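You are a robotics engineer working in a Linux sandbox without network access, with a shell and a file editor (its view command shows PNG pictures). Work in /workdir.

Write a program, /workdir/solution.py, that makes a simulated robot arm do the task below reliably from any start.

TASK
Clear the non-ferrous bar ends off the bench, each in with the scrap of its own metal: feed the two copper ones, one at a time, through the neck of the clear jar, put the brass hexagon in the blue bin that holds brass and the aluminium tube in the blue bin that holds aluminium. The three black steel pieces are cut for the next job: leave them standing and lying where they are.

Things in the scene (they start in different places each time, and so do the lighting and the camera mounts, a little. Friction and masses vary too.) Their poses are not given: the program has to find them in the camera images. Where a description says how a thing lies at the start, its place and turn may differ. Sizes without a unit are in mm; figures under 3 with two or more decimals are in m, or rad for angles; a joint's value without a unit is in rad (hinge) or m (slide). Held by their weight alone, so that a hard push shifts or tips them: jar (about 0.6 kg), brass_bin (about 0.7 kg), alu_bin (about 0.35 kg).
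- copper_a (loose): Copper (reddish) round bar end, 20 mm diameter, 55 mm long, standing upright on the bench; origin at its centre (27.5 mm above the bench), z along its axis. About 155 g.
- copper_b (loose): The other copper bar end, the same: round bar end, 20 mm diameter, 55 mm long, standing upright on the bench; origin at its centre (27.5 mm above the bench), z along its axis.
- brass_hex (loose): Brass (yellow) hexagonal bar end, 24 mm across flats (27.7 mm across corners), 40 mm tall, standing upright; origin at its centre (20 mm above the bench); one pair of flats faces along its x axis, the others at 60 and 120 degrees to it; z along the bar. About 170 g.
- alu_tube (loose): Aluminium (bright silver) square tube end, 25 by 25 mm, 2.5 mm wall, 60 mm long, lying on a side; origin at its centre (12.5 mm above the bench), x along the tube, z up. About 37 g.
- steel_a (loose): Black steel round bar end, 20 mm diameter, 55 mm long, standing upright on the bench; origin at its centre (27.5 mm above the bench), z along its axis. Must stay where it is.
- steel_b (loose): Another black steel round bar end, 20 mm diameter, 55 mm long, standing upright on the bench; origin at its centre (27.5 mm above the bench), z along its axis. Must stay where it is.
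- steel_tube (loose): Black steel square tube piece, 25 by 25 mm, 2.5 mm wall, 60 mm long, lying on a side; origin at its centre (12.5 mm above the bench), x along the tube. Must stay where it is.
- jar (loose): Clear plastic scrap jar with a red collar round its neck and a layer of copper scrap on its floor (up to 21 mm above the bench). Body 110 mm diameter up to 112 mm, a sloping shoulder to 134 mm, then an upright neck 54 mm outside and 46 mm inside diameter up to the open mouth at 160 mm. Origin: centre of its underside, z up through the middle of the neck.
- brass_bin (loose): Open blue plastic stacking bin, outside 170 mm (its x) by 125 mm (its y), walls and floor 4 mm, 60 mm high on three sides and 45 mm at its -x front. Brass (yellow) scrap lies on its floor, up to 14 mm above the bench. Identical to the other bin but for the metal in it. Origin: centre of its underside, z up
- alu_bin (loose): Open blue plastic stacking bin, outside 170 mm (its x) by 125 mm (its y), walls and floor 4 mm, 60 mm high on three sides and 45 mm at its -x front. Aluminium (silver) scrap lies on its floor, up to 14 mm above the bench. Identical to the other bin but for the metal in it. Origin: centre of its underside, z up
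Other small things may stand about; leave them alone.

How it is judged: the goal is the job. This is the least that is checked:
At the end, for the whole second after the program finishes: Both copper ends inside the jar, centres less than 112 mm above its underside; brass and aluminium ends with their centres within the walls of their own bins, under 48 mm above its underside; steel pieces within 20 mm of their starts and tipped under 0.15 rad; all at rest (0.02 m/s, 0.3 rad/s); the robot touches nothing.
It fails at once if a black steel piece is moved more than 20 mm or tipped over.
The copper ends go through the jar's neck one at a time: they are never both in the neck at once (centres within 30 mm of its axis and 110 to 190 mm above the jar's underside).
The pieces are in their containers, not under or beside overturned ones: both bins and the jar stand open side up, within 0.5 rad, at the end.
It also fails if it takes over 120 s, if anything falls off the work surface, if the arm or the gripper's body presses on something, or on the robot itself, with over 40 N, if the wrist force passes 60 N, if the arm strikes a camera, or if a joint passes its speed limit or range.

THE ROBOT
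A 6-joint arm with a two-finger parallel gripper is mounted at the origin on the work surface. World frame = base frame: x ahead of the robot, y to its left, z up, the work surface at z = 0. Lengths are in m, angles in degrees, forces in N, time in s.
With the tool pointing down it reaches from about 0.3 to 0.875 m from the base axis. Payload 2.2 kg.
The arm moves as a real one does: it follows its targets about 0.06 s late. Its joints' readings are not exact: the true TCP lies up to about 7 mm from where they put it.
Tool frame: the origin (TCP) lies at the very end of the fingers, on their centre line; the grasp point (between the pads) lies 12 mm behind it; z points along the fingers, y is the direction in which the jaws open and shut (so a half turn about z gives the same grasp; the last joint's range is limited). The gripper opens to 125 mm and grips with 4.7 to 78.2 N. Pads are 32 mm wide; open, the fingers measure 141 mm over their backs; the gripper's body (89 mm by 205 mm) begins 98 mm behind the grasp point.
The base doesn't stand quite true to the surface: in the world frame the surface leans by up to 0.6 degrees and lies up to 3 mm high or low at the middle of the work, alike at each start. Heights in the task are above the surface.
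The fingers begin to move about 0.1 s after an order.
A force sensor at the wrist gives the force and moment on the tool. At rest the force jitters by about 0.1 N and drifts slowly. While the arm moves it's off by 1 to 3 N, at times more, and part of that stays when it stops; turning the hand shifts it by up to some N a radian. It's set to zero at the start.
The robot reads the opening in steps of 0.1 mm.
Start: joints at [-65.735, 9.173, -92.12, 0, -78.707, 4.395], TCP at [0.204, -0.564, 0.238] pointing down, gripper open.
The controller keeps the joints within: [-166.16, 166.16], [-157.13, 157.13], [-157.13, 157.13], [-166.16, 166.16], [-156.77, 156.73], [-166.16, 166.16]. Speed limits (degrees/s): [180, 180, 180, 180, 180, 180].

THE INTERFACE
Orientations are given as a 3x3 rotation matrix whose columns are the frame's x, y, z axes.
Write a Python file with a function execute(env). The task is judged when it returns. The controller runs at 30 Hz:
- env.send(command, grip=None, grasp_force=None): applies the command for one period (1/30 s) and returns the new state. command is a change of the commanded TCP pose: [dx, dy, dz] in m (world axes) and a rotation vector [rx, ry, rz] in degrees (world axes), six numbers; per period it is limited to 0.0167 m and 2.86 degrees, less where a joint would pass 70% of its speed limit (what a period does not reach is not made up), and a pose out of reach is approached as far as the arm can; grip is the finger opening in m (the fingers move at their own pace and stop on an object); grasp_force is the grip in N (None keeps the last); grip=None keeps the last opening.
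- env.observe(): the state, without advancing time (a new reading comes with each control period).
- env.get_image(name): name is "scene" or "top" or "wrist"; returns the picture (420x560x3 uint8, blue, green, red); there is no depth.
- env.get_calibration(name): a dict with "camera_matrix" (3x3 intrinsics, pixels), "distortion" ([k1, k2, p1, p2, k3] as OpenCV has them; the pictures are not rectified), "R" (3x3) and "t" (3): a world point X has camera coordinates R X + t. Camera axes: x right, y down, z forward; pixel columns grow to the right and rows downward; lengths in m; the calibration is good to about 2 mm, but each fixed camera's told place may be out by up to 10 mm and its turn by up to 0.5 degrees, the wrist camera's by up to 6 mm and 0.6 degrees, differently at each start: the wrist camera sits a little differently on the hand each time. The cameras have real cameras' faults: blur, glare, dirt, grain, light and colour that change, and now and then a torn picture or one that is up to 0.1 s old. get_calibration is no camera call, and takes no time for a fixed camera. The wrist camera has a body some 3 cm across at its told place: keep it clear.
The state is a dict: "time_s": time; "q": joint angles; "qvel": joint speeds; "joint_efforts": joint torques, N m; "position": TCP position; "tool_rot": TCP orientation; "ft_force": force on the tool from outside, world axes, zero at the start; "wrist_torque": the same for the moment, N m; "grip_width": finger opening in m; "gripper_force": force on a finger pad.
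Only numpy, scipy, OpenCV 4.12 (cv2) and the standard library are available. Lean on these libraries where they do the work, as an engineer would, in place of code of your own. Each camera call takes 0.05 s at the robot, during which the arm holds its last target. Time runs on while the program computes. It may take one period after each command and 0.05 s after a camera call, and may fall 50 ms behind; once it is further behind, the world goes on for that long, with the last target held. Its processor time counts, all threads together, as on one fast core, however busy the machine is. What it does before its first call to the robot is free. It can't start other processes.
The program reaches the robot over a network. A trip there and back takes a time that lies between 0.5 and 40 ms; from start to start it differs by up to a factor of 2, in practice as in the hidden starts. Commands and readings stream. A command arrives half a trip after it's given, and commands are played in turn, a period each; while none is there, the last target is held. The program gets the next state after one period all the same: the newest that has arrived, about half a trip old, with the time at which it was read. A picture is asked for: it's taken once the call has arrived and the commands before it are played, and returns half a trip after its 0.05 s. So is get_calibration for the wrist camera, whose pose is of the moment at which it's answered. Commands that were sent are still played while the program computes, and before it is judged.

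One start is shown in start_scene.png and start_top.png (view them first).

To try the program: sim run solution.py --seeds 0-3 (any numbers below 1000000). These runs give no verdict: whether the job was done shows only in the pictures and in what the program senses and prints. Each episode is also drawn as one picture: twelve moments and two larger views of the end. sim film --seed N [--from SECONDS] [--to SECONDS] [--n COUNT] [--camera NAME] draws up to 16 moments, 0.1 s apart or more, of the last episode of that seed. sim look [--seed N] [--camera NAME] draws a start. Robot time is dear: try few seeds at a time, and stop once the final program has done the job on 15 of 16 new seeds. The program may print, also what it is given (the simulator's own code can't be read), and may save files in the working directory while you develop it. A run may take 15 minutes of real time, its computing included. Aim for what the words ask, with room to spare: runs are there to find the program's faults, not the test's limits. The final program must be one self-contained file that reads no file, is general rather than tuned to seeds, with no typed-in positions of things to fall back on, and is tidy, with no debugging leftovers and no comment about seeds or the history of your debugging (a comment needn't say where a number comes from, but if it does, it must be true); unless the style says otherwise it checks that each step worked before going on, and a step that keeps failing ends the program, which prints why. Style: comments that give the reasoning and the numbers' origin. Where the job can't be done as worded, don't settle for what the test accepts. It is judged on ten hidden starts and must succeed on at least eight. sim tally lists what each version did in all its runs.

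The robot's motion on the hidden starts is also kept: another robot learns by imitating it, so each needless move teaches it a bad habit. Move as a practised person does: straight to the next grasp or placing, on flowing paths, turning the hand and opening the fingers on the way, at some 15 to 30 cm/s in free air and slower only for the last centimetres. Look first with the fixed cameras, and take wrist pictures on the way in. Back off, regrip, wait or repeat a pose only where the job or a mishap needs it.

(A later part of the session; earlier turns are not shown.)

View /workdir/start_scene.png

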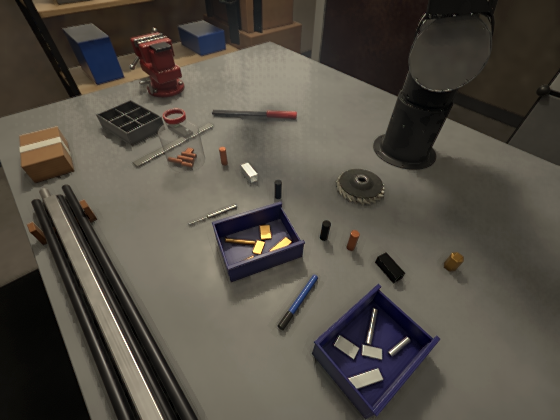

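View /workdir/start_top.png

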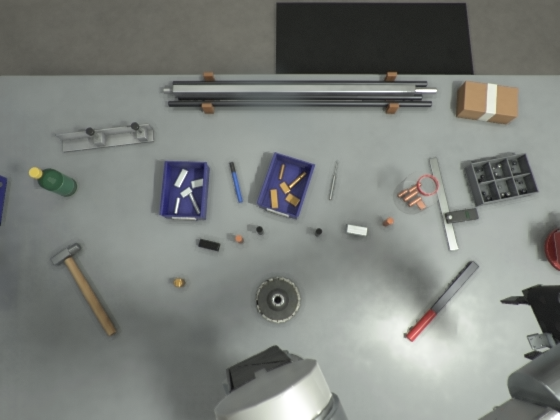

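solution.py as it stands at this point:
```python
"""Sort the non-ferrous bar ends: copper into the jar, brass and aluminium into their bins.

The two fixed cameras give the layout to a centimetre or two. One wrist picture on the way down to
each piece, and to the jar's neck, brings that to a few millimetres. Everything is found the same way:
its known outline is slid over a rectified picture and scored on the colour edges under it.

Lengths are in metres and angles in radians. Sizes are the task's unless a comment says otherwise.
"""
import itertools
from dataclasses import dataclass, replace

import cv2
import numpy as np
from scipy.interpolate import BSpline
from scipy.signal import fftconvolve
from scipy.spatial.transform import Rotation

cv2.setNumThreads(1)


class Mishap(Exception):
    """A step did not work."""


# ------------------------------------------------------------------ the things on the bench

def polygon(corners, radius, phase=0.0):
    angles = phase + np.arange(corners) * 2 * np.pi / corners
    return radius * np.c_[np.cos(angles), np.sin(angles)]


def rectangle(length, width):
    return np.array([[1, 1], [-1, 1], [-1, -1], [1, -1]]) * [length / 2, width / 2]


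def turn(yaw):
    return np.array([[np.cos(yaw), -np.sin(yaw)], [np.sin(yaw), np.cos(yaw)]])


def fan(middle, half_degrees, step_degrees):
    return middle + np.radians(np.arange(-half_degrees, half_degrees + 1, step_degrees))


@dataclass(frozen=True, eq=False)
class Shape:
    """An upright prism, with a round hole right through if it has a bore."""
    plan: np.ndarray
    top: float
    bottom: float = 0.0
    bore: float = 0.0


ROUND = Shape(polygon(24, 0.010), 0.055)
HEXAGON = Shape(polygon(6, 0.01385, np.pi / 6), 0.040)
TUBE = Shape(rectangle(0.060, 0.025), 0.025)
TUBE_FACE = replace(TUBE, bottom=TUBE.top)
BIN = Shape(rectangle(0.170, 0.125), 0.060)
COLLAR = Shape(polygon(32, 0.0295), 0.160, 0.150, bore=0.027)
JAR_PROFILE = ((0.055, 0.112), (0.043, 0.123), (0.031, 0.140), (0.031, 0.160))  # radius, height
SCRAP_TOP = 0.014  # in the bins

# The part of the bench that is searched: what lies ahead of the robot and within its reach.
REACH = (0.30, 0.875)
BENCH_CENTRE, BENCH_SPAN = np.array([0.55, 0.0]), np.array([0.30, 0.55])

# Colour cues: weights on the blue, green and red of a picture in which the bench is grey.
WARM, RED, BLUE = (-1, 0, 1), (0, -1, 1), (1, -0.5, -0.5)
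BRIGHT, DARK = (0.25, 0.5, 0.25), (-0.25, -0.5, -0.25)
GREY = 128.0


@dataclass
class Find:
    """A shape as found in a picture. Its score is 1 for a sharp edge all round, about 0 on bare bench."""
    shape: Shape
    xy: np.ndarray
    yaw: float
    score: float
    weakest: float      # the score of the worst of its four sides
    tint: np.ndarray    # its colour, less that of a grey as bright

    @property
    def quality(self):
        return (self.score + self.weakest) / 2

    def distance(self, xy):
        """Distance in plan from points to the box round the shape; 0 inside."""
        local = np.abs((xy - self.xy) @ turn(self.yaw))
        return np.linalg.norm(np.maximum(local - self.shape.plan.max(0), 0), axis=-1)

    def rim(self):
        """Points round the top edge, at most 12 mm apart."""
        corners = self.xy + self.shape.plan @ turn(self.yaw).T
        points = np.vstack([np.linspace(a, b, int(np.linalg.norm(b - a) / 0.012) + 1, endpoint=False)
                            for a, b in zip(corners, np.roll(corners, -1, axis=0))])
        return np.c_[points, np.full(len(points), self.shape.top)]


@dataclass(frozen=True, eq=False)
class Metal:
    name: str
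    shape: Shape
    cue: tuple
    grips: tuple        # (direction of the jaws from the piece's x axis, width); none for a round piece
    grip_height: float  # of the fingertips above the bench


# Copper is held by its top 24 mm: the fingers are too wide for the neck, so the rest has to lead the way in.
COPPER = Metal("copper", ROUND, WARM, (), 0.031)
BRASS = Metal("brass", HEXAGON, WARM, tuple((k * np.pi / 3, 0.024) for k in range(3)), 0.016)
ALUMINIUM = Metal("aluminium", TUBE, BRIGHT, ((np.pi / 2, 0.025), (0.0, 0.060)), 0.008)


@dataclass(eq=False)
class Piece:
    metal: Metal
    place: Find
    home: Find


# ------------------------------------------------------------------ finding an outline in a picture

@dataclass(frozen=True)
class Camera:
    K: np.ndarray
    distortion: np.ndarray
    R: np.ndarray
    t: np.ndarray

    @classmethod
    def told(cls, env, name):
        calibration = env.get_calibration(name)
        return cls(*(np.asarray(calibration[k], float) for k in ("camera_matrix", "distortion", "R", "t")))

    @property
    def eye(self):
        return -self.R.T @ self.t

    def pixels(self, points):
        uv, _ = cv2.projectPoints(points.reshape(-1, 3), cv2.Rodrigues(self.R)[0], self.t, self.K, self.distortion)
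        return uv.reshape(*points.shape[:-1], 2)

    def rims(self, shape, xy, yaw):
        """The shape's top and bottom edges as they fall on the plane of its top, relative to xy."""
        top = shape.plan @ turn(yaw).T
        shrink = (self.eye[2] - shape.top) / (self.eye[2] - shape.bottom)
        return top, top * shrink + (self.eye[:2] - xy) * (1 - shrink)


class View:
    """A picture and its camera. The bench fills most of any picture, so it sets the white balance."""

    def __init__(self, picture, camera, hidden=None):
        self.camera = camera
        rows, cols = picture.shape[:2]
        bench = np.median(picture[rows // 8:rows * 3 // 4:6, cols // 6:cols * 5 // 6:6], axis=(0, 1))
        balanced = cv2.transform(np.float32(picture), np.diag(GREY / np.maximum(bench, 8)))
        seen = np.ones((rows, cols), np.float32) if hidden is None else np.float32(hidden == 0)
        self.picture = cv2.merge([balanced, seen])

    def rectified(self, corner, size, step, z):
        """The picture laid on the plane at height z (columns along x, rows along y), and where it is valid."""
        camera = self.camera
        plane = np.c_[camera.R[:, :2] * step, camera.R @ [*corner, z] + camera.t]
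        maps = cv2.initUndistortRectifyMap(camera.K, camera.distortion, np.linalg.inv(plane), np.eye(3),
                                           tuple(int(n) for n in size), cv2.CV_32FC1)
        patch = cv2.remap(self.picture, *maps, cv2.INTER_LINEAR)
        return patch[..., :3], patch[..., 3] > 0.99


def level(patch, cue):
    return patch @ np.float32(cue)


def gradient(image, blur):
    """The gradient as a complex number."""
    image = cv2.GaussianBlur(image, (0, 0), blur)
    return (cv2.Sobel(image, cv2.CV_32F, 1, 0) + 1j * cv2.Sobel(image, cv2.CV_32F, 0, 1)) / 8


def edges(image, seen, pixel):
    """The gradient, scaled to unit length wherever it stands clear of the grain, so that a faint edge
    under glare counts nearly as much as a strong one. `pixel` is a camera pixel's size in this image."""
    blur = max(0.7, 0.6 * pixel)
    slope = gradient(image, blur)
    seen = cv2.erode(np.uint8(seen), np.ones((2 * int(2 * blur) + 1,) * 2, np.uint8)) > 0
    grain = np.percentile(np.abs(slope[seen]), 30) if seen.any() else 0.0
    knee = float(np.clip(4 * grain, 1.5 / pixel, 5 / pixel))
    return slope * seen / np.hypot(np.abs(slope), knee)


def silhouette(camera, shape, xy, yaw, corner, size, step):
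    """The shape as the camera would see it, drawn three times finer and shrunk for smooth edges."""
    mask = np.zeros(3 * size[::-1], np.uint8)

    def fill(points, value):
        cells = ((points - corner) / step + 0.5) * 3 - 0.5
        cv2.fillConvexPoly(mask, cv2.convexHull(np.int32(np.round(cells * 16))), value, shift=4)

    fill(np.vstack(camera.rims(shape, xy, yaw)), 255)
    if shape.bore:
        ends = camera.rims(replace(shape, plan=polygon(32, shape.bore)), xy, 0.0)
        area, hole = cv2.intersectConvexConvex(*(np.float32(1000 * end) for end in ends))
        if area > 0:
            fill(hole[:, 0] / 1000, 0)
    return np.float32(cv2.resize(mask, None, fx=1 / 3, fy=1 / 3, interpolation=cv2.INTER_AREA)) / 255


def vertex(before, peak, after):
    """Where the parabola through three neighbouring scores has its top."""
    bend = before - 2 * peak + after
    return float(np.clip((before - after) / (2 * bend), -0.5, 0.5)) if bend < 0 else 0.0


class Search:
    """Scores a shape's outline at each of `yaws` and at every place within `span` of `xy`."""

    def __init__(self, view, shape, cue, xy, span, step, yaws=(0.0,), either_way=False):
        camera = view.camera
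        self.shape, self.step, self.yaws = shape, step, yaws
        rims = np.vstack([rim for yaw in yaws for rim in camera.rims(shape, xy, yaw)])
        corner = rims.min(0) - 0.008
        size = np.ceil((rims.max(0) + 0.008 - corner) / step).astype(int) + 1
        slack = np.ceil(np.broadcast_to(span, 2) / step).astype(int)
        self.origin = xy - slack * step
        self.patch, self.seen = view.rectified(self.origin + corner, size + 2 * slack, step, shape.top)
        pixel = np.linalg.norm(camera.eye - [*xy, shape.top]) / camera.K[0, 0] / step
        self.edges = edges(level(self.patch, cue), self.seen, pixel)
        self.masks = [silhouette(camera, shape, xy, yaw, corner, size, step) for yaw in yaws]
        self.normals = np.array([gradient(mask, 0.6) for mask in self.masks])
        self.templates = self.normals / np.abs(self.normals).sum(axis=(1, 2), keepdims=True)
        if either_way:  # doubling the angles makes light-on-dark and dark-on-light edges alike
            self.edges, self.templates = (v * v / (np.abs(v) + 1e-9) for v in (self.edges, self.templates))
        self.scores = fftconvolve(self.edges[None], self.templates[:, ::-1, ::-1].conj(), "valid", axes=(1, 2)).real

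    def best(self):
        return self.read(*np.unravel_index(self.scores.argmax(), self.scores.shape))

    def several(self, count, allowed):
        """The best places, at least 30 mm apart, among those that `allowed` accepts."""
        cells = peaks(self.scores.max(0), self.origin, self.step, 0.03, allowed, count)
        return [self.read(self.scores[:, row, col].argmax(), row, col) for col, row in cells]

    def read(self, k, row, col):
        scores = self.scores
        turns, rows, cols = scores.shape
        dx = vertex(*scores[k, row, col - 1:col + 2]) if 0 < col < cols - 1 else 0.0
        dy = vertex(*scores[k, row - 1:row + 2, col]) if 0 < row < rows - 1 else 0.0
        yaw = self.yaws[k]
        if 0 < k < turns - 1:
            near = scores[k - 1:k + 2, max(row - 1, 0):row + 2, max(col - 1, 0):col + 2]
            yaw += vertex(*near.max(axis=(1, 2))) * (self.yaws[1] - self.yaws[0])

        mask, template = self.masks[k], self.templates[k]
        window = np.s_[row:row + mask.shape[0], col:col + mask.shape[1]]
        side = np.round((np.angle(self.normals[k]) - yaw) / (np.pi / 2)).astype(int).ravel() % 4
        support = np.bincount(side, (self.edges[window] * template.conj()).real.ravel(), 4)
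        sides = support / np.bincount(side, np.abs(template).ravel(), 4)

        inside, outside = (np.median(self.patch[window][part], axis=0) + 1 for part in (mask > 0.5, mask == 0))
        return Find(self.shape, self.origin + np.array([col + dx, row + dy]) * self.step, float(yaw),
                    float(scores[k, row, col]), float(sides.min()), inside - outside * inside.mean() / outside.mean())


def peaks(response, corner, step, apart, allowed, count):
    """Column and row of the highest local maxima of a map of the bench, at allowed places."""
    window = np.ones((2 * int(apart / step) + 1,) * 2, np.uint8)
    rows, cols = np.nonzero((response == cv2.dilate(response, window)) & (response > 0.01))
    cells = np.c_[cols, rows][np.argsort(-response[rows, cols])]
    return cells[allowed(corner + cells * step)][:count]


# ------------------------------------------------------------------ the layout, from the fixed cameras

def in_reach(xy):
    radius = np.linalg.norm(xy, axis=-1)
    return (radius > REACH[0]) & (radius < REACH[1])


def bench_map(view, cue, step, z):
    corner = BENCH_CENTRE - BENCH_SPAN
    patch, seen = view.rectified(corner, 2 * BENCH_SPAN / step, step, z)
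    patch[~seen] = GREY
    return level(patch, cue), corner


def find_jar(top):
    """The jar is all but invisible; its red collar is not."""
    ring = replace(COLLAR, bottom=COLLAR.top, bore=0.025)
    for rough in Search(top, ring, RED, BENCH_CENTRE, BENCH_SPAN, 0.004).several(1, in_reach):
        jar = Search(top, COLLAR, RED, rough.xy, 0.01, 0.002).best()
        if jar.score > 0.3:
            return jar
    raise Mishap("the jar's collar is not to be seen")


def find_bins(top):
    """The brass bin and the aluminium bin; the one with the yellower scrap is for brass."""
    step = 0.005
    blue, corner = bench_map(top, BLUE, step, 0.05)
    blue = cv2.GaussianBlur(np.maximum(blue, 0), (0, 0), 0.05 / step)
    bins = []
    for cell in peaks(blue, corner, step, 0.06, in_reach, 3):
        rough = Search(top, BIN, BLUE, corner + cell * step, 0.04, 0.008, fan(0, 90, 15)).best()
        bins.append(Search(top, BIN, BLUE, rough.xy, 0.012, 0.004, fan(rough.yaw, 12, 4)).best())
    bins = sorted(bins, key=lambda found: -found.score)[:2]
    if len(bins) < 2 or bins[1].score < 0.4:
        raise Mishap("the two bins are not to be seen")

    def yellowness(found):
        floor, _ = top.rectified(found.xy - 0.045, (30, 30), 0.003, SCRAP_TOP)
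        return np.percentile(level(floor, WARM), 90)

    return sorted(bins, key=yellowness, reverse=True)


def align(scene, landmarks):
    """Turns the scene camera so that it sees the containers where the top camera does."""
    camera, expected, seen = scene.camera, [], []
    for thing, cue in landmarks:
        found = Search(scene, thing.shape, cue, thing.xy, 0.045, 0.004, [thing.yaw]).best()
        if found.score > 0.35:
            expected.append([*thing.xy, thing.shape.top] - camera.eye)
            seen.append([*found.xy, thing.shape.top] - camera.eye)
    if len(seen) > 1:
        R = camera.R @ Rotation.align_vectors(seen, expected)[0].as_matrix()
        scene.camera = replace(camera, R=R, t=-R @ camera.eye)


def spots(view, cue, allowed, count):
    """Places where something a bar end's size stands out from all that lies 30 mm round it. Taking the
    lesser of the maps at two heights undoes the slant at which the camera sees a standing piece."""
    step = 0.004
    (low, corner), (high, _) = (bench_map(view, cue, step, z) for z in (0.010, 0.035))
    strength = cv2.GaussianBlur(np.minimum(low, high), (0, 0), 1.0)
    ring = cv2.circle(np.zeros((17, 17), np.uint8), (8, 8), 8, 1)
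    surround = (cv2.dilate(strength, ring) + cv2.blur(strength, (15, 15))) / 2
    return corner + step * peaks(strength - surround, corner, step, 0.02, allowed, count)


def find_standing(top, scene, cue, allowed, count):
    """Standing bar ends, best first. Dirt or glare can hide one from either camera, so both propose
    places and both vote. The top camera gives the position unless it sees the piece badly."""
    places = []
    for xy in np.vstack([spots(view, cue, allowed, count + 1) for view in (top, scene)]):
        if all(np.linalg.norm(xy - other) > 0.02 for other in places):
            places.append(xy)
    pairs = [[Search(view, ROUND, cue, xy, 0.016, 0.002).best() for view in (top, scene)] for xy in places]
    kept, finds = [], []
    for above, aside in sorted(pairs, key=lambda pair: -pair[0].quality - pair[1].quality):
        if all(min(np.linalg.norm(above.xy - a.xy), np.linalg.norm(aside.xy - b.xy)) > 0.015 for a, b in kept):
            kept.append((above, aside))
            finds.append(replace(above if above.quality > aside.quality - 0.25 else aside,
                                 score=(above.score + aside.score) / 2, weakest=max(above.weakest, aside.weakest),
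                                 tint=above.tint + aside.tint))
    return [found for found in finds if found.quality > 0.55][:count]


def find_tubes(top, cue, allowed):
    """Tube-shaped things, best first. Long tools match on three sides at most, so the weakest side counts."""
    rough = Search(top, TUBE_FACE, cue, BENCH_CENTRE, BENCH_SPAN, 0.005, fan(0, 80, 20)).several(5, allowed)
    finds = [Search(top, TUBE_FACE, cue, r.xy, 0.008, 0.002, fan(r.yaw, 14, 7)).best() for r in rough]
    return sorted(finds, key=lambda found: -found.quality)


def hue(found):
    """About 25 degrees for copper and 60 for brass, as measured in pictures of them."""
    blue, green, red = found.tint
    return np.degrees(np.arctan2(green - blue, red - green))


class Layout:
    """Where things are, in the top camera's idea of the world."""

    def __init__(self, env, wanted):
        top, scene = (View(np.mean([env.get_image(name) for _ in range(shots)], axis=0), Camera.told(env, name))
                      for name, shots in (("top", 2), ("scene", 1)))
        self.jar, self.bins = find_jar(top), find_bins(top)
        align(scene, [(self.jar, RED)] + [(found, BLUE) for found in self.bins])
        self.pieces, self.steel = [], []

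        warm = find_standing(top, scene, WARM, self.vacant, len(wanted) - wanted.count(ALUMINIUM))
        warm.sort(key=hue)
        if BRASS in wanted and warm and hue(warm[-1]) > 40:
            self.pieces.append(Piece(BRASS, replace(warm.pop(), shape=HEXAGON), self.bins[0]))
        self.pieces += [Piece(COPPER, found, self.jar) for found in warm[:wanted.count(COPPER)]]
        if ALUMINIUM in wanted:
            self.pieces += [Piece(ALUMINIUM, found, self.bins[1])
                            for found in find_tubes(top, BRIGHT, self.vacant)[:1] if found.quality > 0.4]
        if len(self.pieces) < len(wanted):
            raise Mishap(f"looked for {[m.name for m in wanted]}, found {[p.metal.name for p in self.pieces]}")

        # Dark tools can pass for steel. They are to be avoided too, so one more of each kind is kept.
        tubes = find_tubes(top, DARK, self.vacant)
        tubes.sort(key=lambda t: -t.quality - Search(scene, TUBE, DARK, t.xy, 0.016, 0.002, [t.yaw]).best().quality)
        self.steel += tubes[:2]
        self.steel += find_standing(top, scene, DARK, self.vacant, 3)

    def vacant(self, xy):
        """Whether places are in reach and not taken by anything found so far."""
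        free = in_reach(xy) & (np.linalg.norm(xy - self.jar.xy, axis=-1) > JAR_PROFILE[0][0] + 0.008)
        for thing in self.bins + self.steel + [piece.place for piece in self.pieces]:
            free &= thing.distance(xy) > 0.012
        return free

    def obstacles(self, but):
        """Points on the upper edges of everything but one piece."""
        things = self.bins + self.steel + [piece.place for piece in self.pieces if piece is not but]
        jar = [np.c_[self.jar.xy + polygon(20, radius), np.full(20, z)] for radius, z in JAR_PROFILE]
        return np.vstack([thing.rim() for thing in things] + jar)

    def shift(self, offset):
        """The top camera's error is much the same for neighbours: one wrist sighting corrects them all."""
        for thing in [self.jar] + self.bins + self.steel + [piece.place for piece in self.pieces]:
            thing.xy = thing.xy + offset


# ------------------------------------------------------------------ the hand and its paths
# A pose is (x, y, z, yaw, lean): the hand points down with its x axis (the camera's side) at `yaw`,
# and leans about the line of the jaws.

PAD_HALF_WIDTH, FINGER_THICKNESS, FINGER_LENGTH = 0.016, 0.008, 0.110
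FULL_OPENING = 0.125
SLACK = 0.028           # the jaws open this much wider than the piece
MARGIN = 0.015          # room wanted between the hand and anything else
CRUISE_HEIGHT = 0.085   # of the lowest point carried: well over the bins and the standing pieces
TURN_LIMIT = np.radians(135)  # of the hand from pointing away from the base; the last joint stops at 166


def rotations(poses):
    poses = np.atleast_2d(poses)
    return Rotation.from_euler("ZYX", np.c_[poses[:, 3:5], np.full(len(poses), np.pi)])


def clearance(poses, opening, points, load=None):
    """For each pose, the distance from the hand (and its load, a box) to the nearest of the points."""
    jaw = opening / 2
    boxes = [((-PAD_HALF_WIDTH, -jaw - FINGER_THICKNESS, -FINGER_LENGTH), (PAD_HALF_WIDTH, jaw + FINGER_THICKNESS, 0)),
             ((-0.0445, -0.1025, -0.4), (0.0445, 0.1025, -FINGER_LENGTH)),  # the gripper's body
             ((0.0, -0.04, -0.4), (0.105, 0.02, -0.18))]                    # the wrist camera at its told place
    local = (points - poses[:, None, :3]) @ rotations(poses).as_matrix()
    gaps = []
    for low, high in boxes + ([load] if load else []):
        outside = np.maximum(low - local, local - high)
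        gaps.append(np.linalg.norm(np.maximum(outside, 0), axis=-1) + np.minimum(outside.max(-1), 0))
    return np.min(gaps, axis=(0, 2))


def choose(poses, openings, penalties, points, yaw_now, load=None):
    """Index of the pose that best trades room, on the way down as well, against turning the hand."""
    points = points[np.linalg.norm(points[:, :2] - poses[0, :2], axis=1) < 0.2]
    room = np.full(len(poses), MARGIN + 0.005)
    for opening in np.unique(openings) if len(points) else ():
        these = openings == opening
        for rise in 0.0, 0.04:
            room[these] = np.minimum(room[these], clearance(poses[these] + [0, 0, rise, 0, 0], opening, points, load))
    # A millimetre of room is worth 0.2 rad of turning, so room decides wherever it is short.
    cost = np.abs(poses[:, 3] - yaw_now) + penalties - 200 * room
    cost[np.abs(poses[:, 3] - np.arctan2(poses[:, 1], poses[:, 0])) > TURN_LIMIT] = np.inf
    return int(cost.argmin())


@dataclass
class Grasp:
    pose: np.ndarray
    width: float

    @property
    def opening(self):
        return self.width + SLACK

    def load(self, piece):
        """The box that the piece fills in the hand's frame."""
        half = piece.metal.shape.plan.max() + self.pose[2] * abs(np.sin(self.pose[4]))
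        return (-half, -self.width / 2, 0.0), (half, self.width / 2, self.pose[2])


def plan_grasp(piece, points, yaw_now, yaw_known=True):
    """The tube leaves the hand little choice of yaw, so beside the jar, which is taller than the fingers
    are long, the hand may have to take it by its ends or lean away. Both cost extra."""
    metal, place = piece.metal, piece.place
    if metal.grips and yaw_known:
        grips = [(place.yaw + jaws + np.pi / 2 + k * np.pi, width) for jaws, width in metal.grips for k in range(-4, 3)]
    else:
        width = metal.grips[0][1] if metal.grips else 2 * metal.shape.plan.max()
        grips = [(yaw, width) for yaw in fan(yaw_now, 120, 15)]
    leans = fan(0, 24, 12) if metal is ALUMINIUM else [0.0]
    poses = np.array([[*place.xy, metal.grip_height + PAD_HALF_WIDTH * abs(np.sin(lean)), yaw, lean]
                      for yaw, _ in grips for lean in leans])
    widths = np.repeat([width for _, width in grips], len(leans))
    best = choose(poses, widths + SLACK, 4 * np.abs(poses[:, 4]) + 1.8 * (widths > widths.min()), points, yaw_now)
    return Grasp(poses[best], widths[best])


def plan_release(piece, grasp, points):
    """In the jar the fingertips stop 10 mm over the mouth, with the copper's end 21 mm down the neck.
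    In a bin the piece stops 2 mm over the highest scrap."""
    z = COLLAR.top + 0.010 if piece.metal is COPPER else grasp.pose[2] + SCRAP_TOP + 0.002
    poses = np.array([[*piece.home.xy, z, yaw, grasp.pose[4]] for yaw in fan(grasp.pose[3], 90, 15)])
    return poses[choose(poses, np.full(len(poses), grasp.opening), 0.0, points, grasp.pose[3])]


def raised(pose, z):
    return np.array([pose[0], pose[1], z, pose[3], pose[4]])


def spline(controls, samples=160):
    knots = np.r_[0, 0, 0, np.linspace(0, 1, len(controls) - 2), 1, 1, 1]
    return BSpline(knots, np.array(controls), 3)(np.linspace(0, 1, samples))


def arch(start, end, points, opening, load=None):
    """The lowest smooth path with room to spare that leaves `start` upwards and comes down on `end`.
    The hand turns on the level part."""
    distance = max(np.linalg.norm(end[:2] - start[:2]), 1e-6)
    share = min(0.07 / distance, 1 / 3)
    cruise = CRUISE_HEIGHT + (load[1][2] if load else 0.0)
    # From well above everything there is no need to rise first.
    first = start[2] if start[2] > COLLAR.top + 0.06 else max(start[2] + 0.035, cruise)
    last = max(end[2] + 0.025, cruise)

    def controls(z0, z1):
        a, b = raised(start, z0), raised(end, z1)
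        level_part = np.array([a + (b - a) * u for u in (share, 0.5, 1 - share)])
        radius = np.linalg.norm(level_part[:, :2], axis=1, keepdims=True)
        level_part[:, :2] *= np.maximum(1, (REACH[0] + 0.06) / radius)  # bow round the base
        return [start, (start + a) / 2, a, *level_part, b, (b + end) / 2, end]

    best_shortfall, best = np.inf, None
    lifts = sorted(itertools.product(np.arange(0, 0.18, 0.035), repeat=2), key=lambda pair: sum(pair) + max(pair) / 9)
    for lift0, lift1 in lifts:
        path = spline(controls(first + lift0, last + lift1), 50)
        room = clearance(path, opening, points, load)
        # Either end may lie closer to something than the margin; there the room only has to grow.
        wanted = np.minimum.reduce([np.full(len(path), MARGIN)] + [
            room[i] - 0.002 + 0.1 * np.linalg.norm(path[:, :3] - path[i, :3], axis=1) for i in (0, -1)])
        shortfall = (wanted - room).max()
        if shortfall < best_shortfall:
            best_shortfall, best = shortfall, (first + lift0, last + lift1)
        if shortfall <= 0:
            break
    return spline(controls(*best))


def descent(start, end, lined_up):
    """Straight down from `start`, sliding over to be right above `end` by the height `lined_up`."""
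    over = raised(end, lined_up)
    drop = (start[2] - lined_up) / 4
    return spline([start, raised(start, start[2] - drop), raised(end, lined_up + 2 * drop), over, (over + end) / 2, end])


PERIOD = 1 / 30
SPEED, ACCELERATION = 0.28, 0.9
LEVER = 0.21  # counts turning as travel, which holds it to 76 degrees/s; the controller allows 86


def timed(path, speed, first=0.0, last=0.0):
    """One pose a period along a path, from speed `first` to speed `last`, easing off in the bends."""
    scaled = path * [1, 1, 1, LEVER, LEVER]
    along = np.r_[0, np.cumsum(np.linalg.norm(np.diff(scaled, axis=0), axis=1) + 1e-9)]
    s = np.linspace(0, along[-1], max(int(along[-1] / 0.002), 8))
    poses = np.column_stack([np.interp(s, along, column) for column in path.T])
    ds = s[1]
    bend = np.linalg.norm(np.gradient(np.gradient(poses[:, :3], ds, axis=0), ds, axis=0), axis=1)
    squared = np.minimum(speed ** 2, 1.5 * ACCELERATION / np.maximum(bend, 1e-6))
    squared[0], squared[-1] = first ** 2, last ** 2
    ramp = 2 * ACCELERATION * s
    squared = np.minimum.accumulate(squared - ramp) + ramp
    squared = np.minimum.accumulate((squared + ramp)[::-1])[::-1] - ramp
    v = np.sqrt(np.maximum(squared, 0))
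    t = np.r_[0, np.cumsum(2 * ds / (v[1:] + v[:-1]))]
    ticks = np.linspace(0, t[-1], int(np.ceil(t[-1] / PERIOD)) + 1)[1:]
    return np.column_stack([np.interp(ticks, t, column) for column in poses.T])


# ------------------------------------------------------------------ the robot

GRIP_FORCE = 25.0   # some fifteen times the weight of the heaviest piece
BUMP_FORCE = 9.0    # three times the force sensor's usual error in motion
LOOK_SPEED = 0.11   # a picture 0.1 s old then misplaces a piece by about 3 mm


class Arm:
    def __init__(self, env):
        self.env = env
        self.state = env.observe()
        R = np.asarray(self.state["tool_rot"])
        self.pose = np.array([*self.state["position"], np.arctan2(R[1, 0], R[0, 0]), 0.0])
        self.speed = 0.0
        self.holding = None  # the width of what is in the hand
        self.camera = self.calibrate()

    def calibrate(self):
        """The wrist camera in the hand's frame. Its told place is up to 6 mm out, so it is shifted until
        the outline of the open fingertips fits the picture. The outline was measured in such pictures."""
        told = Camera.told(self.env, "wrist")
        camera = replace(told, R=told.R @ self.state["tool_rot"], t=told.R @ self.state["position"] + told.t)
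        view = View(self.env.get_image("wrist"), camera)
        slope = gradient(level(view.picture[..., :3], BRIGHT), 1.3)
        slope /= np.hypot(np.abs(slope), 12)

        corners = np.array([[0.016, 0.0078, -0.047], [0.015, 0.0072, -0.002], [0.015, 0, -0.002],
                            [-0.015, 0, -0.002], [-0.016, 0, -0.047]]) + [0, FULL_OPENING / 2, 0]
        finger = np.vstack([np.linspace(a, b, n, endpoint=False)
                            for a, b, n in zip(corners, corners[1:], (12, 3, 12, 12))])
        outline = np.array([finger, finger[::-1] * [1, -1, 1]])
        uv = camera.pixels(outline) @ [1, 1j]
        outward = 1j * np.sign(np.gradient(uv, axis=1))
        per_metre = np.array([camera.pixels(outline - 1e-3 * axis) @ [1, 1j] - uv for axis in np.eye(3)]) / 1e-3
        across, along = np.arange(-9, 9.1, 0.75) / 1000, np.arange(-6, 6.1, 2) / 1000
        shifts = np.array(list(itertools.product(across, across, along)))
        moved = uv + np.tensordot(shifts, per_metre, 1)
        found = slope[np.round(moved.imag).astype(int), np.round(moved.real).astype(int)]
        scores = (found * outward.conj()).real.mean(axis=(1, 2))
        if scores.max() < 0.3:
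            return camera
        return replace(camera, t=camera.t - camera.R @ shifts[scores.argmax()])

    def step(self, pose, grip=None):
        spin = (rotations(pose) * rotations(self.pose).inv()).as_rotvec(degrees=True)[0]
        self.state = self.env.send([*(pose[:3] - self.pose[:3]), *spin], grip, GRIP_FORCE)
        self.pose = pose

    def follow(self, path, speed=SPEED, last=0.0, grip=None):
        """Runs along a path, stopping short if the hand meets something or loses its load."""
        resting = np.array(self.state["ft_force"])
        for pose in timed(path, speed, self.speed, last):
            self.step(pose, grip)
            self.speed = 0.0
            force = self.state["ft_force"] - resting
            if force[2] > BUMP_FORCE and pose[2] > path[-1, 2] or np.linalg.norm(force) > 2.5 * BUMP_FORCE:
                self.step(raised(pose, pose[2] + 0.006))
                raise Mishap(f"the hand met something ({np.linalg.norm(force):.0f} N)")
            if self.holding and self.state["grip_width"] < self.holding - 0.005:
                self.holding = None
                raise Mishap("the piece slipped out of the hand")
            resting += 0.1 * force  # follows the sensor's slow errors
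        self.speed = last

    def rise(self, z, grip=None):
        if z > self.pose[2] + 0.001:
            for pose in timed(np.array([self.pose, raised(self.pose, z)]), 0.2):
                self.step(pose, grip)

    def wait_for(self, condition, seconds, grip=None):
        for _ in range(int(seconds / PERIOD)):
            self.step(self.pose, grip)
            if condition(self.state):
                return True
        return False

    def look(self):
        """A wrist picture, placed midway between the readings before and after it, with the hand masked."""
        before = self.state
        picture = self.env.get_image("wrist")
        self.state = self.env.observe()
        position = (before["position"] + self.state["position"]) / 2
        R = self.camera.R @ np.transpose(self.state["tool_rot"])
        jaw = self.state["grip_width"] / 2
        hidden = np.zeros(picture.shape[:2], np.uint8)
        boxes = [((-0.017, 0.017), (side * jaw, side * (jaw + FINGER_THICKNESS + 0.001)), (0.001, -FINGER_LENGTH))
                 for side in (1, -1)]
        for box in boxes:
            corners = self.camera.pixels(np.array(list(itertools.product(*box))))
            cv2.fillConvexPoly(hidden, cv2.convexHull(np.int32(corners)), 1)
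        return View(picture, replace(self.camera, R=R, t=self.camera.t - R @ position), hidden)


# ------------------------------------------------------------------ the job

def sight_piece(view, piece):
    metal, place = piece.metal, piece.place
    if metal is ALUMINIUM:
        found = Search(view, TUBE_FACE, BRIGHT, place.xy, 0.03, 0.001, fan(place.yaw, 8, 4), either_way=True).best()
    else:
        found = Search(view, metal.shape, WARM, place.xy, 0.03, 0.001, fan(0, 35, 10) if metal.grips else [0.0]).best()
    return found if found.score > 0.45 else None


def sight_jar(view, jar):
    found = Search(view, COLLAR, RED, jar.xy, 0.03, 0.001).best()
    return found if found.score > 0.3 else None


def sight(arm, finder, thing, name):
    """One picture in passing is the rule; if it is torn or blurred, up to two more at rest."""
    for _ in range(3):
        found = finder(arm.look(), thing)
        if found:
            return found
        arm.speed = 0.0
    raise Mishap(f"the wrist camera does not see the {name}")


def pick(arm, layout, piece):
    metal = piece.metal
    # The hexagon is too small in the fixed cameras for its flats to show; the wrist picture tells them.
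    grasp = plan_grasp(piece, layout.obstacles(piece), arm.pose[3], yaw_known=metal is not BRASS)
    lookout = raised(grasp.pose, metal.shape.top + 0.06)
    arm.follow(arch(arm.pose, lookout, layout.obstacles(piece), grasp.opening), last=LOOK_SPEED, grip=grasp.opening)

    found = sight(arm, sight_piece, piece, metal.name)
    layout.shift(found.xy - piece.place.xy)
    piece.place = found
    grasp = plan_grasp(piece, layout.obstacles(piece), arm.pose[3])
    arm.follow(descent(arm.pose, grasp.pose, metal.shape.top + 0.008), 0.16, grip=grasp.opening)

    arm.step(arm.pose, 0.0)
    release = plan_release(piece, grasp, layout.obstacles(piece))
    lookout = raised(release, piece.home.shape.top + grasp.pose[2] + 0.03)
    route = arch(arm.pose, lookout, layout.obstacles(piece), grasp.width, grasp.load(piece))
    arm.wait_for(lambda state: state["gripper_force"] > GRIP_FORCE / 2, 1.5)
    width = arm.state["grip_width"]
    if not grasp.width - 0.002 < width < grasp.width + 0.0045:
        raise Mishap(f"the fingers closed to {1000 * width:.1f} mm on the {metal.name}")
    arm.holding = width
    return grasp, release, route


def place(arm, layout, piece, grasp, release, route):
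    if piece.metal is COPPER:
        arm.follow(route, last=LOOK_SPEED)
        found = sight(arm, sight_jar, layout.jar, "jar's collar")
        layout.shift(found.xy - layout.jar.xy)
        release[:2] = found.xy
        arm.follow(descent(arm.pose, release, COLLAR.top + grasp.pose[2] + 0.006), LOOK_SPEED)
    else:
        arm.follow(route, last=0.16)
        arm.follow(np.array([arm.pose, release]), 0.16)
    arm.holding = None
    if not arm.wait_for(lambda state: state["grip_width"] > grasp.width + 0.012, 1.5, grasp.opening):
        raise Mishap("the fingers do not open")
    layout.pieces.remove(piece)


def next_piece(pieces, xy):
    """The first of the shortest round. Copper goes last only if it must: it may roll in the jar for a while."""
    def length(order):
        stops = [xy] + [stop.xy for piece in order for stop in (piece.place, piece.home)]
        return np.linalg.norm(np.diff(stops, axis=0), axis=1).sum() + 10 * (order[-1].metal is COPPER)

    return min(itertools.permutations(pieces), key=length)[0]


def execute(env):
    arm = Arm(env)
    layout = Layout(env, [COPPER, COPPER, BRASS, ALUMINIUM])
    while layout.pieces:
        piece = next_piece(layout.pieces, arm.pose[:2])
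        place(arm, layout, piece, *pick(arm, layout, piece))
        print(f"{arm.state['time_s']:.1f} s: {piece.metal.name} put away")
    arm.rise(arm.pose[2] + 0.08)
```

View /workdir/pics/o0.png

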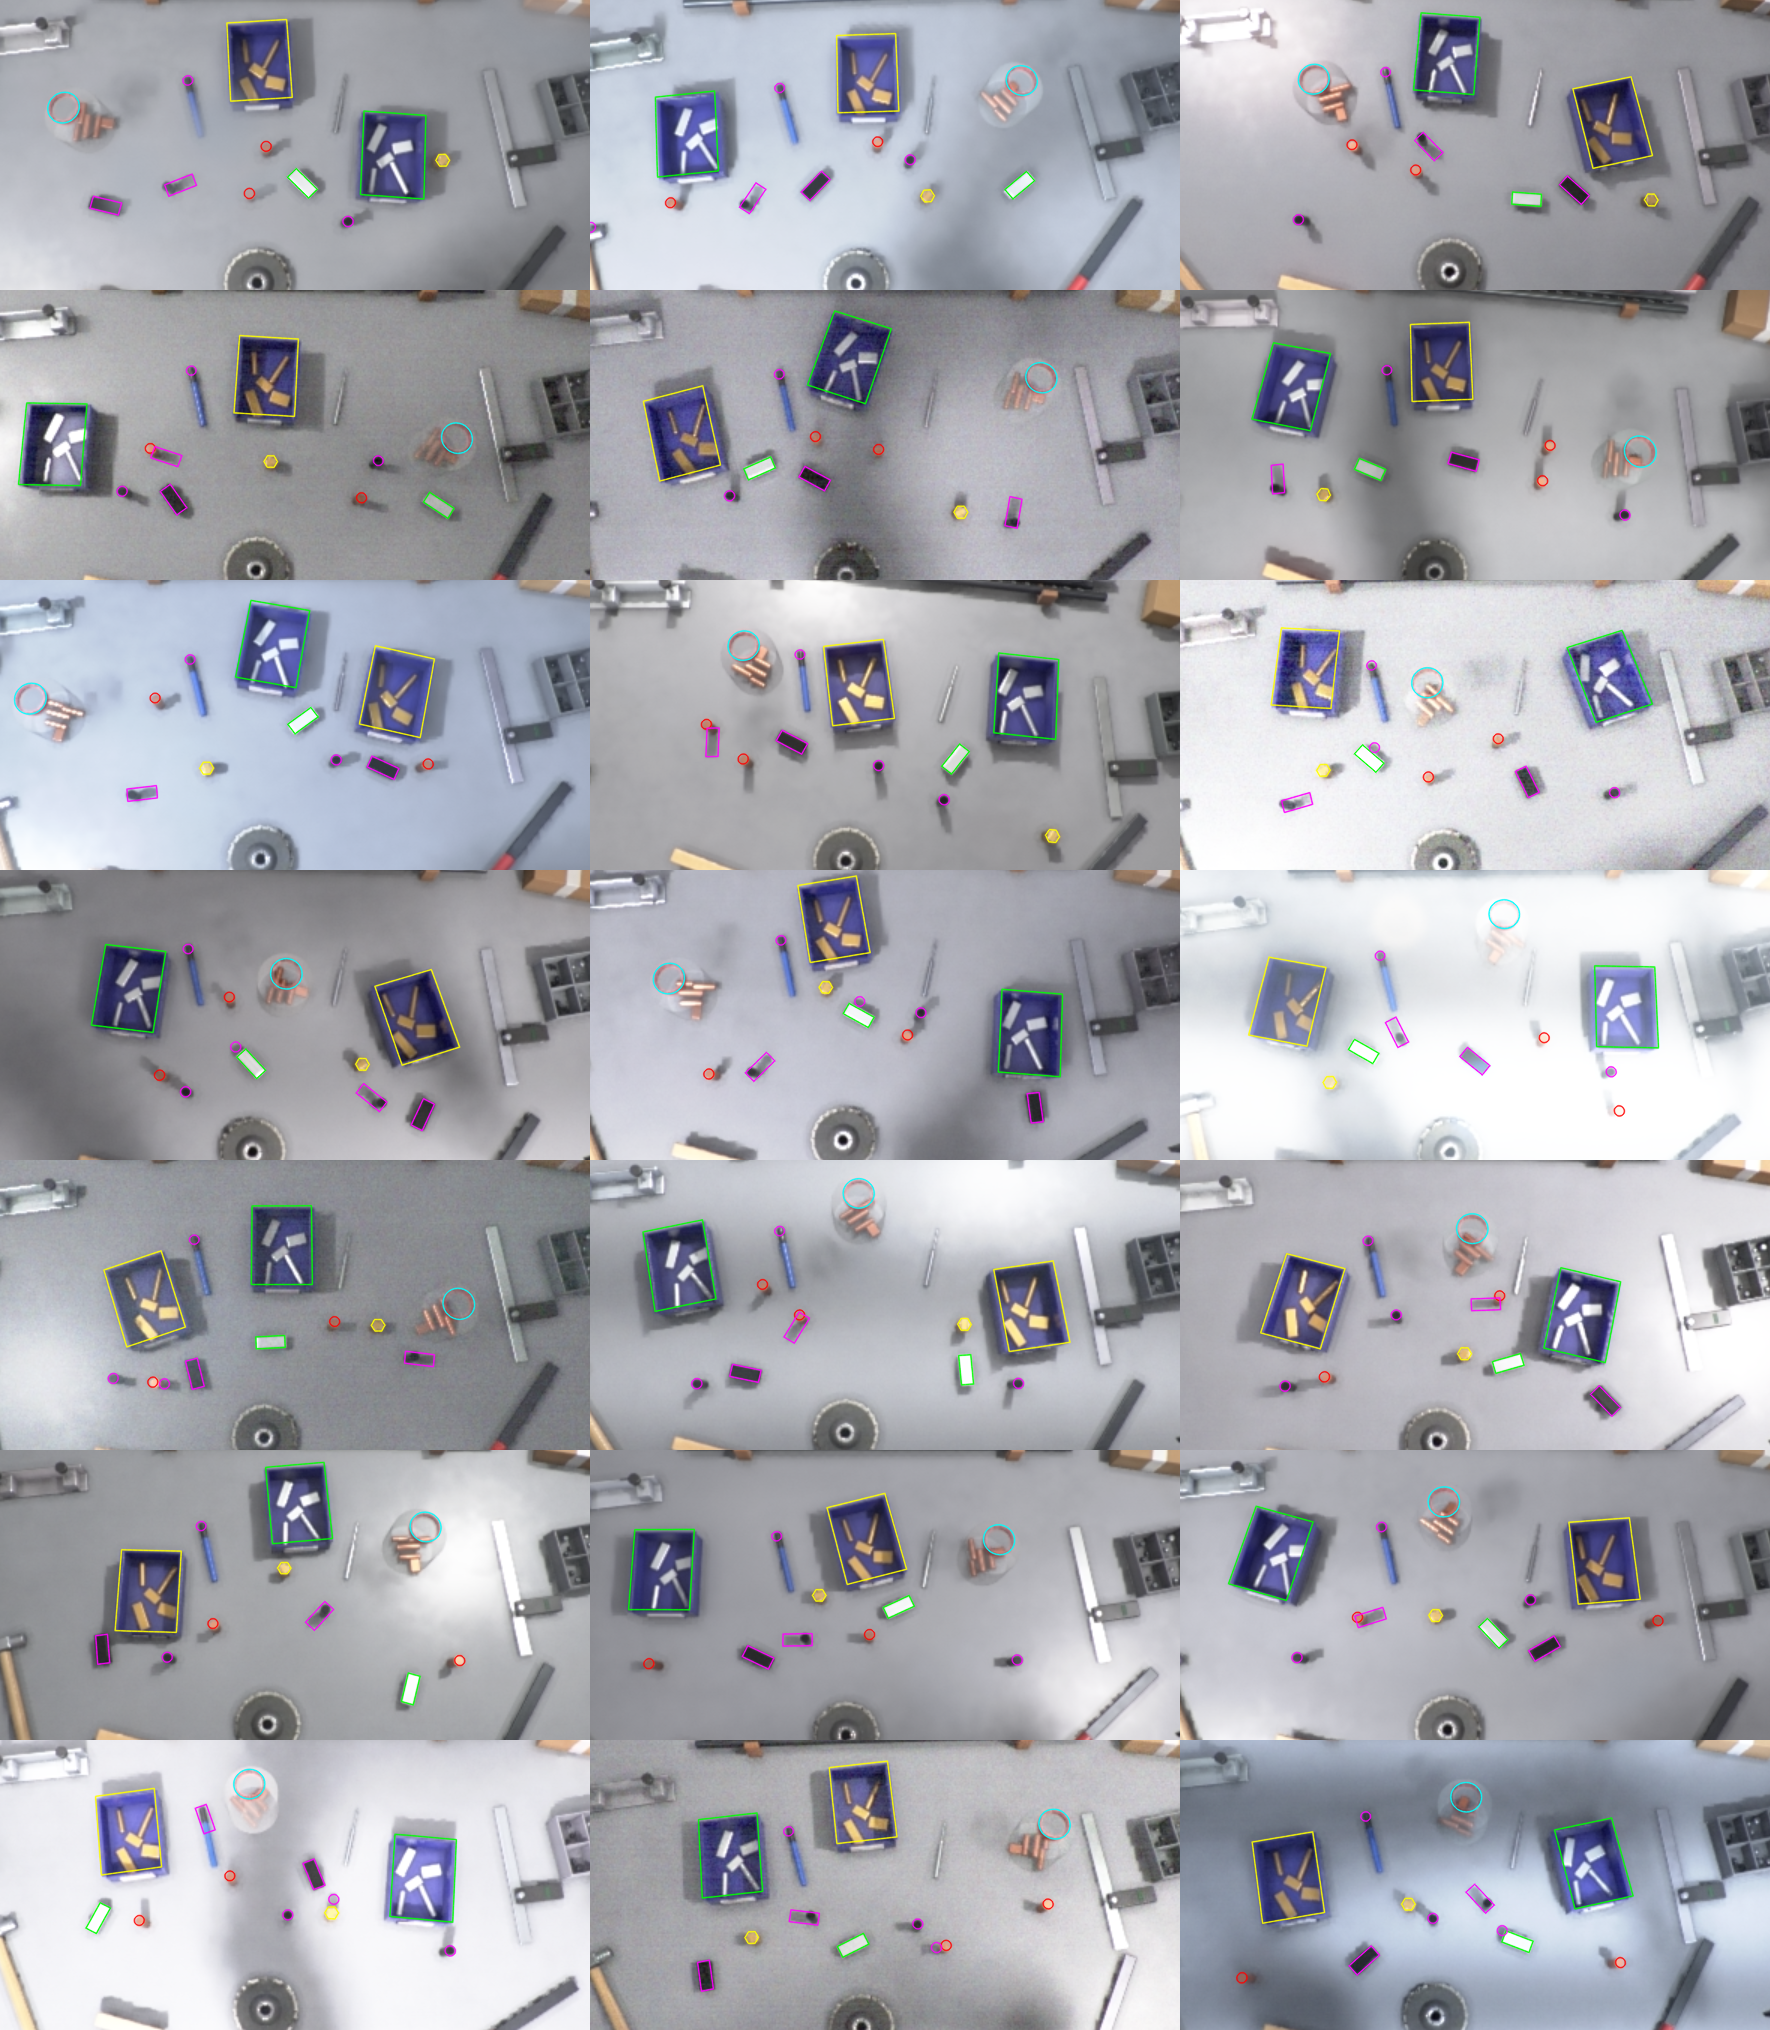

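```bash
cd /workdir; python3 - <<'E'
s=open('solution.py').read()
a=s.index("        # Dark tools can pass");b=s.index("    def vacant")
s=s[:a]+'''        # A shadow can have the steel tube's outline from above, but not from the side as well.
        def seen_twice(tube):
            return tube.quality + Search(scene, TUBE, DARK, tube.xy, 0.016, 0.002, [tube.yaw]).best().quality

        self.steel += sorted(find_tubes(top, DARK, self.vacant), key=seen_twice)[-1:]
        self.steel += find_standing(top, scene, DARK, self.vacant, 2)

'''+s[b:]
s=s.replace("free &= thing.distance(xy) > 0.012","free &= thing.distance(xy) > 0.02")
s=s.replace("np.arange(-9, 9.1, 0.75) / 1000, np.arange(-6, 6.1, 2) / 1000","np.arange(-8, 9) / 1000, np.arange(-6, 7, 3) / 1000")
s=s.replace("strength, corner, step, 0.02, allowed, count","")
s=s.replace("spots(view, cue, allowed, count + 1)","spots(view, cue, allowed, count + 2)")
open('solution.py','w').write(s)
E
python3 off.py | cut -c1-130| awk '{print}' | grep -E 'r(-|[0-9]'"'"'|1[0-4]'"'"')'; sim run dev.py --seeds 3 --film
```

View /workdir/pics/o21.png

```text
21 [ 0.5  0.1 -1.1] 0.04 0.70 ['br -90/0/24 r14', 'co -69/0/20 r33', 'co -69/0/20 r23', 'al -111/0/25 r56']
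26 [-0. -0. -2.] 0.04 0.66 ['br -30/0/24 r24', 'co -69/0/20 r61', 'co -24/0/20 r18', 'al -22/0/25 r14']
29 [ 0.2 -0.4 -1.4] 0.03 0.95 ['br -30/0/24 r28', 'co -69/0/20 r28', 'co -69/0/20 r29', 'al -27/0/25 r8']
seed 3: ran (23.67 s, 0.34 s of it while the program computed)
  peaks (forces smoothed over 0.04 s; joint_speed as a share of its limit): {'wrist_N': 5.69, 'joint_speed': 0.37}
  printed:
       brass [ 407.2 -394.5] 12ms d=[-2.1  9.6] yaw -35 (0) s0.95 w0.92 hue 58
    5.2 s: brass put away
       copper [454.4  96.4] 4ms d=[-6.2 -4. ] yaw 0 (0) s0.92 w0.84 hue 33
       sight_jar [603.6 284.3] 8ms d=[0.3 1.9] yaw 0 (0) s0.46 w0.44 hue -3
    10.7 s: copper put away
       copper [496.7 225.6] 4ms d=[-0.2 -1.4] yaw 0 (0) s0.92 w0.88 hue 32
       sight_jar [603.7 284.8] 8ms d=[-0.5  0.6] yaw 0 (0) s0.53 w0.46 hue -4
    15.5 s: copper put away
       aluminium [ 396.4 -134.5] 8ms d=[4.1 2. ] yaw 88 (87) s0.89 w0.83 hue 102
    21.7 s: aluminium put away
    log 15945
seed 3 drawn, picture: /workdir/pics/film_41_3.png
1 run
```

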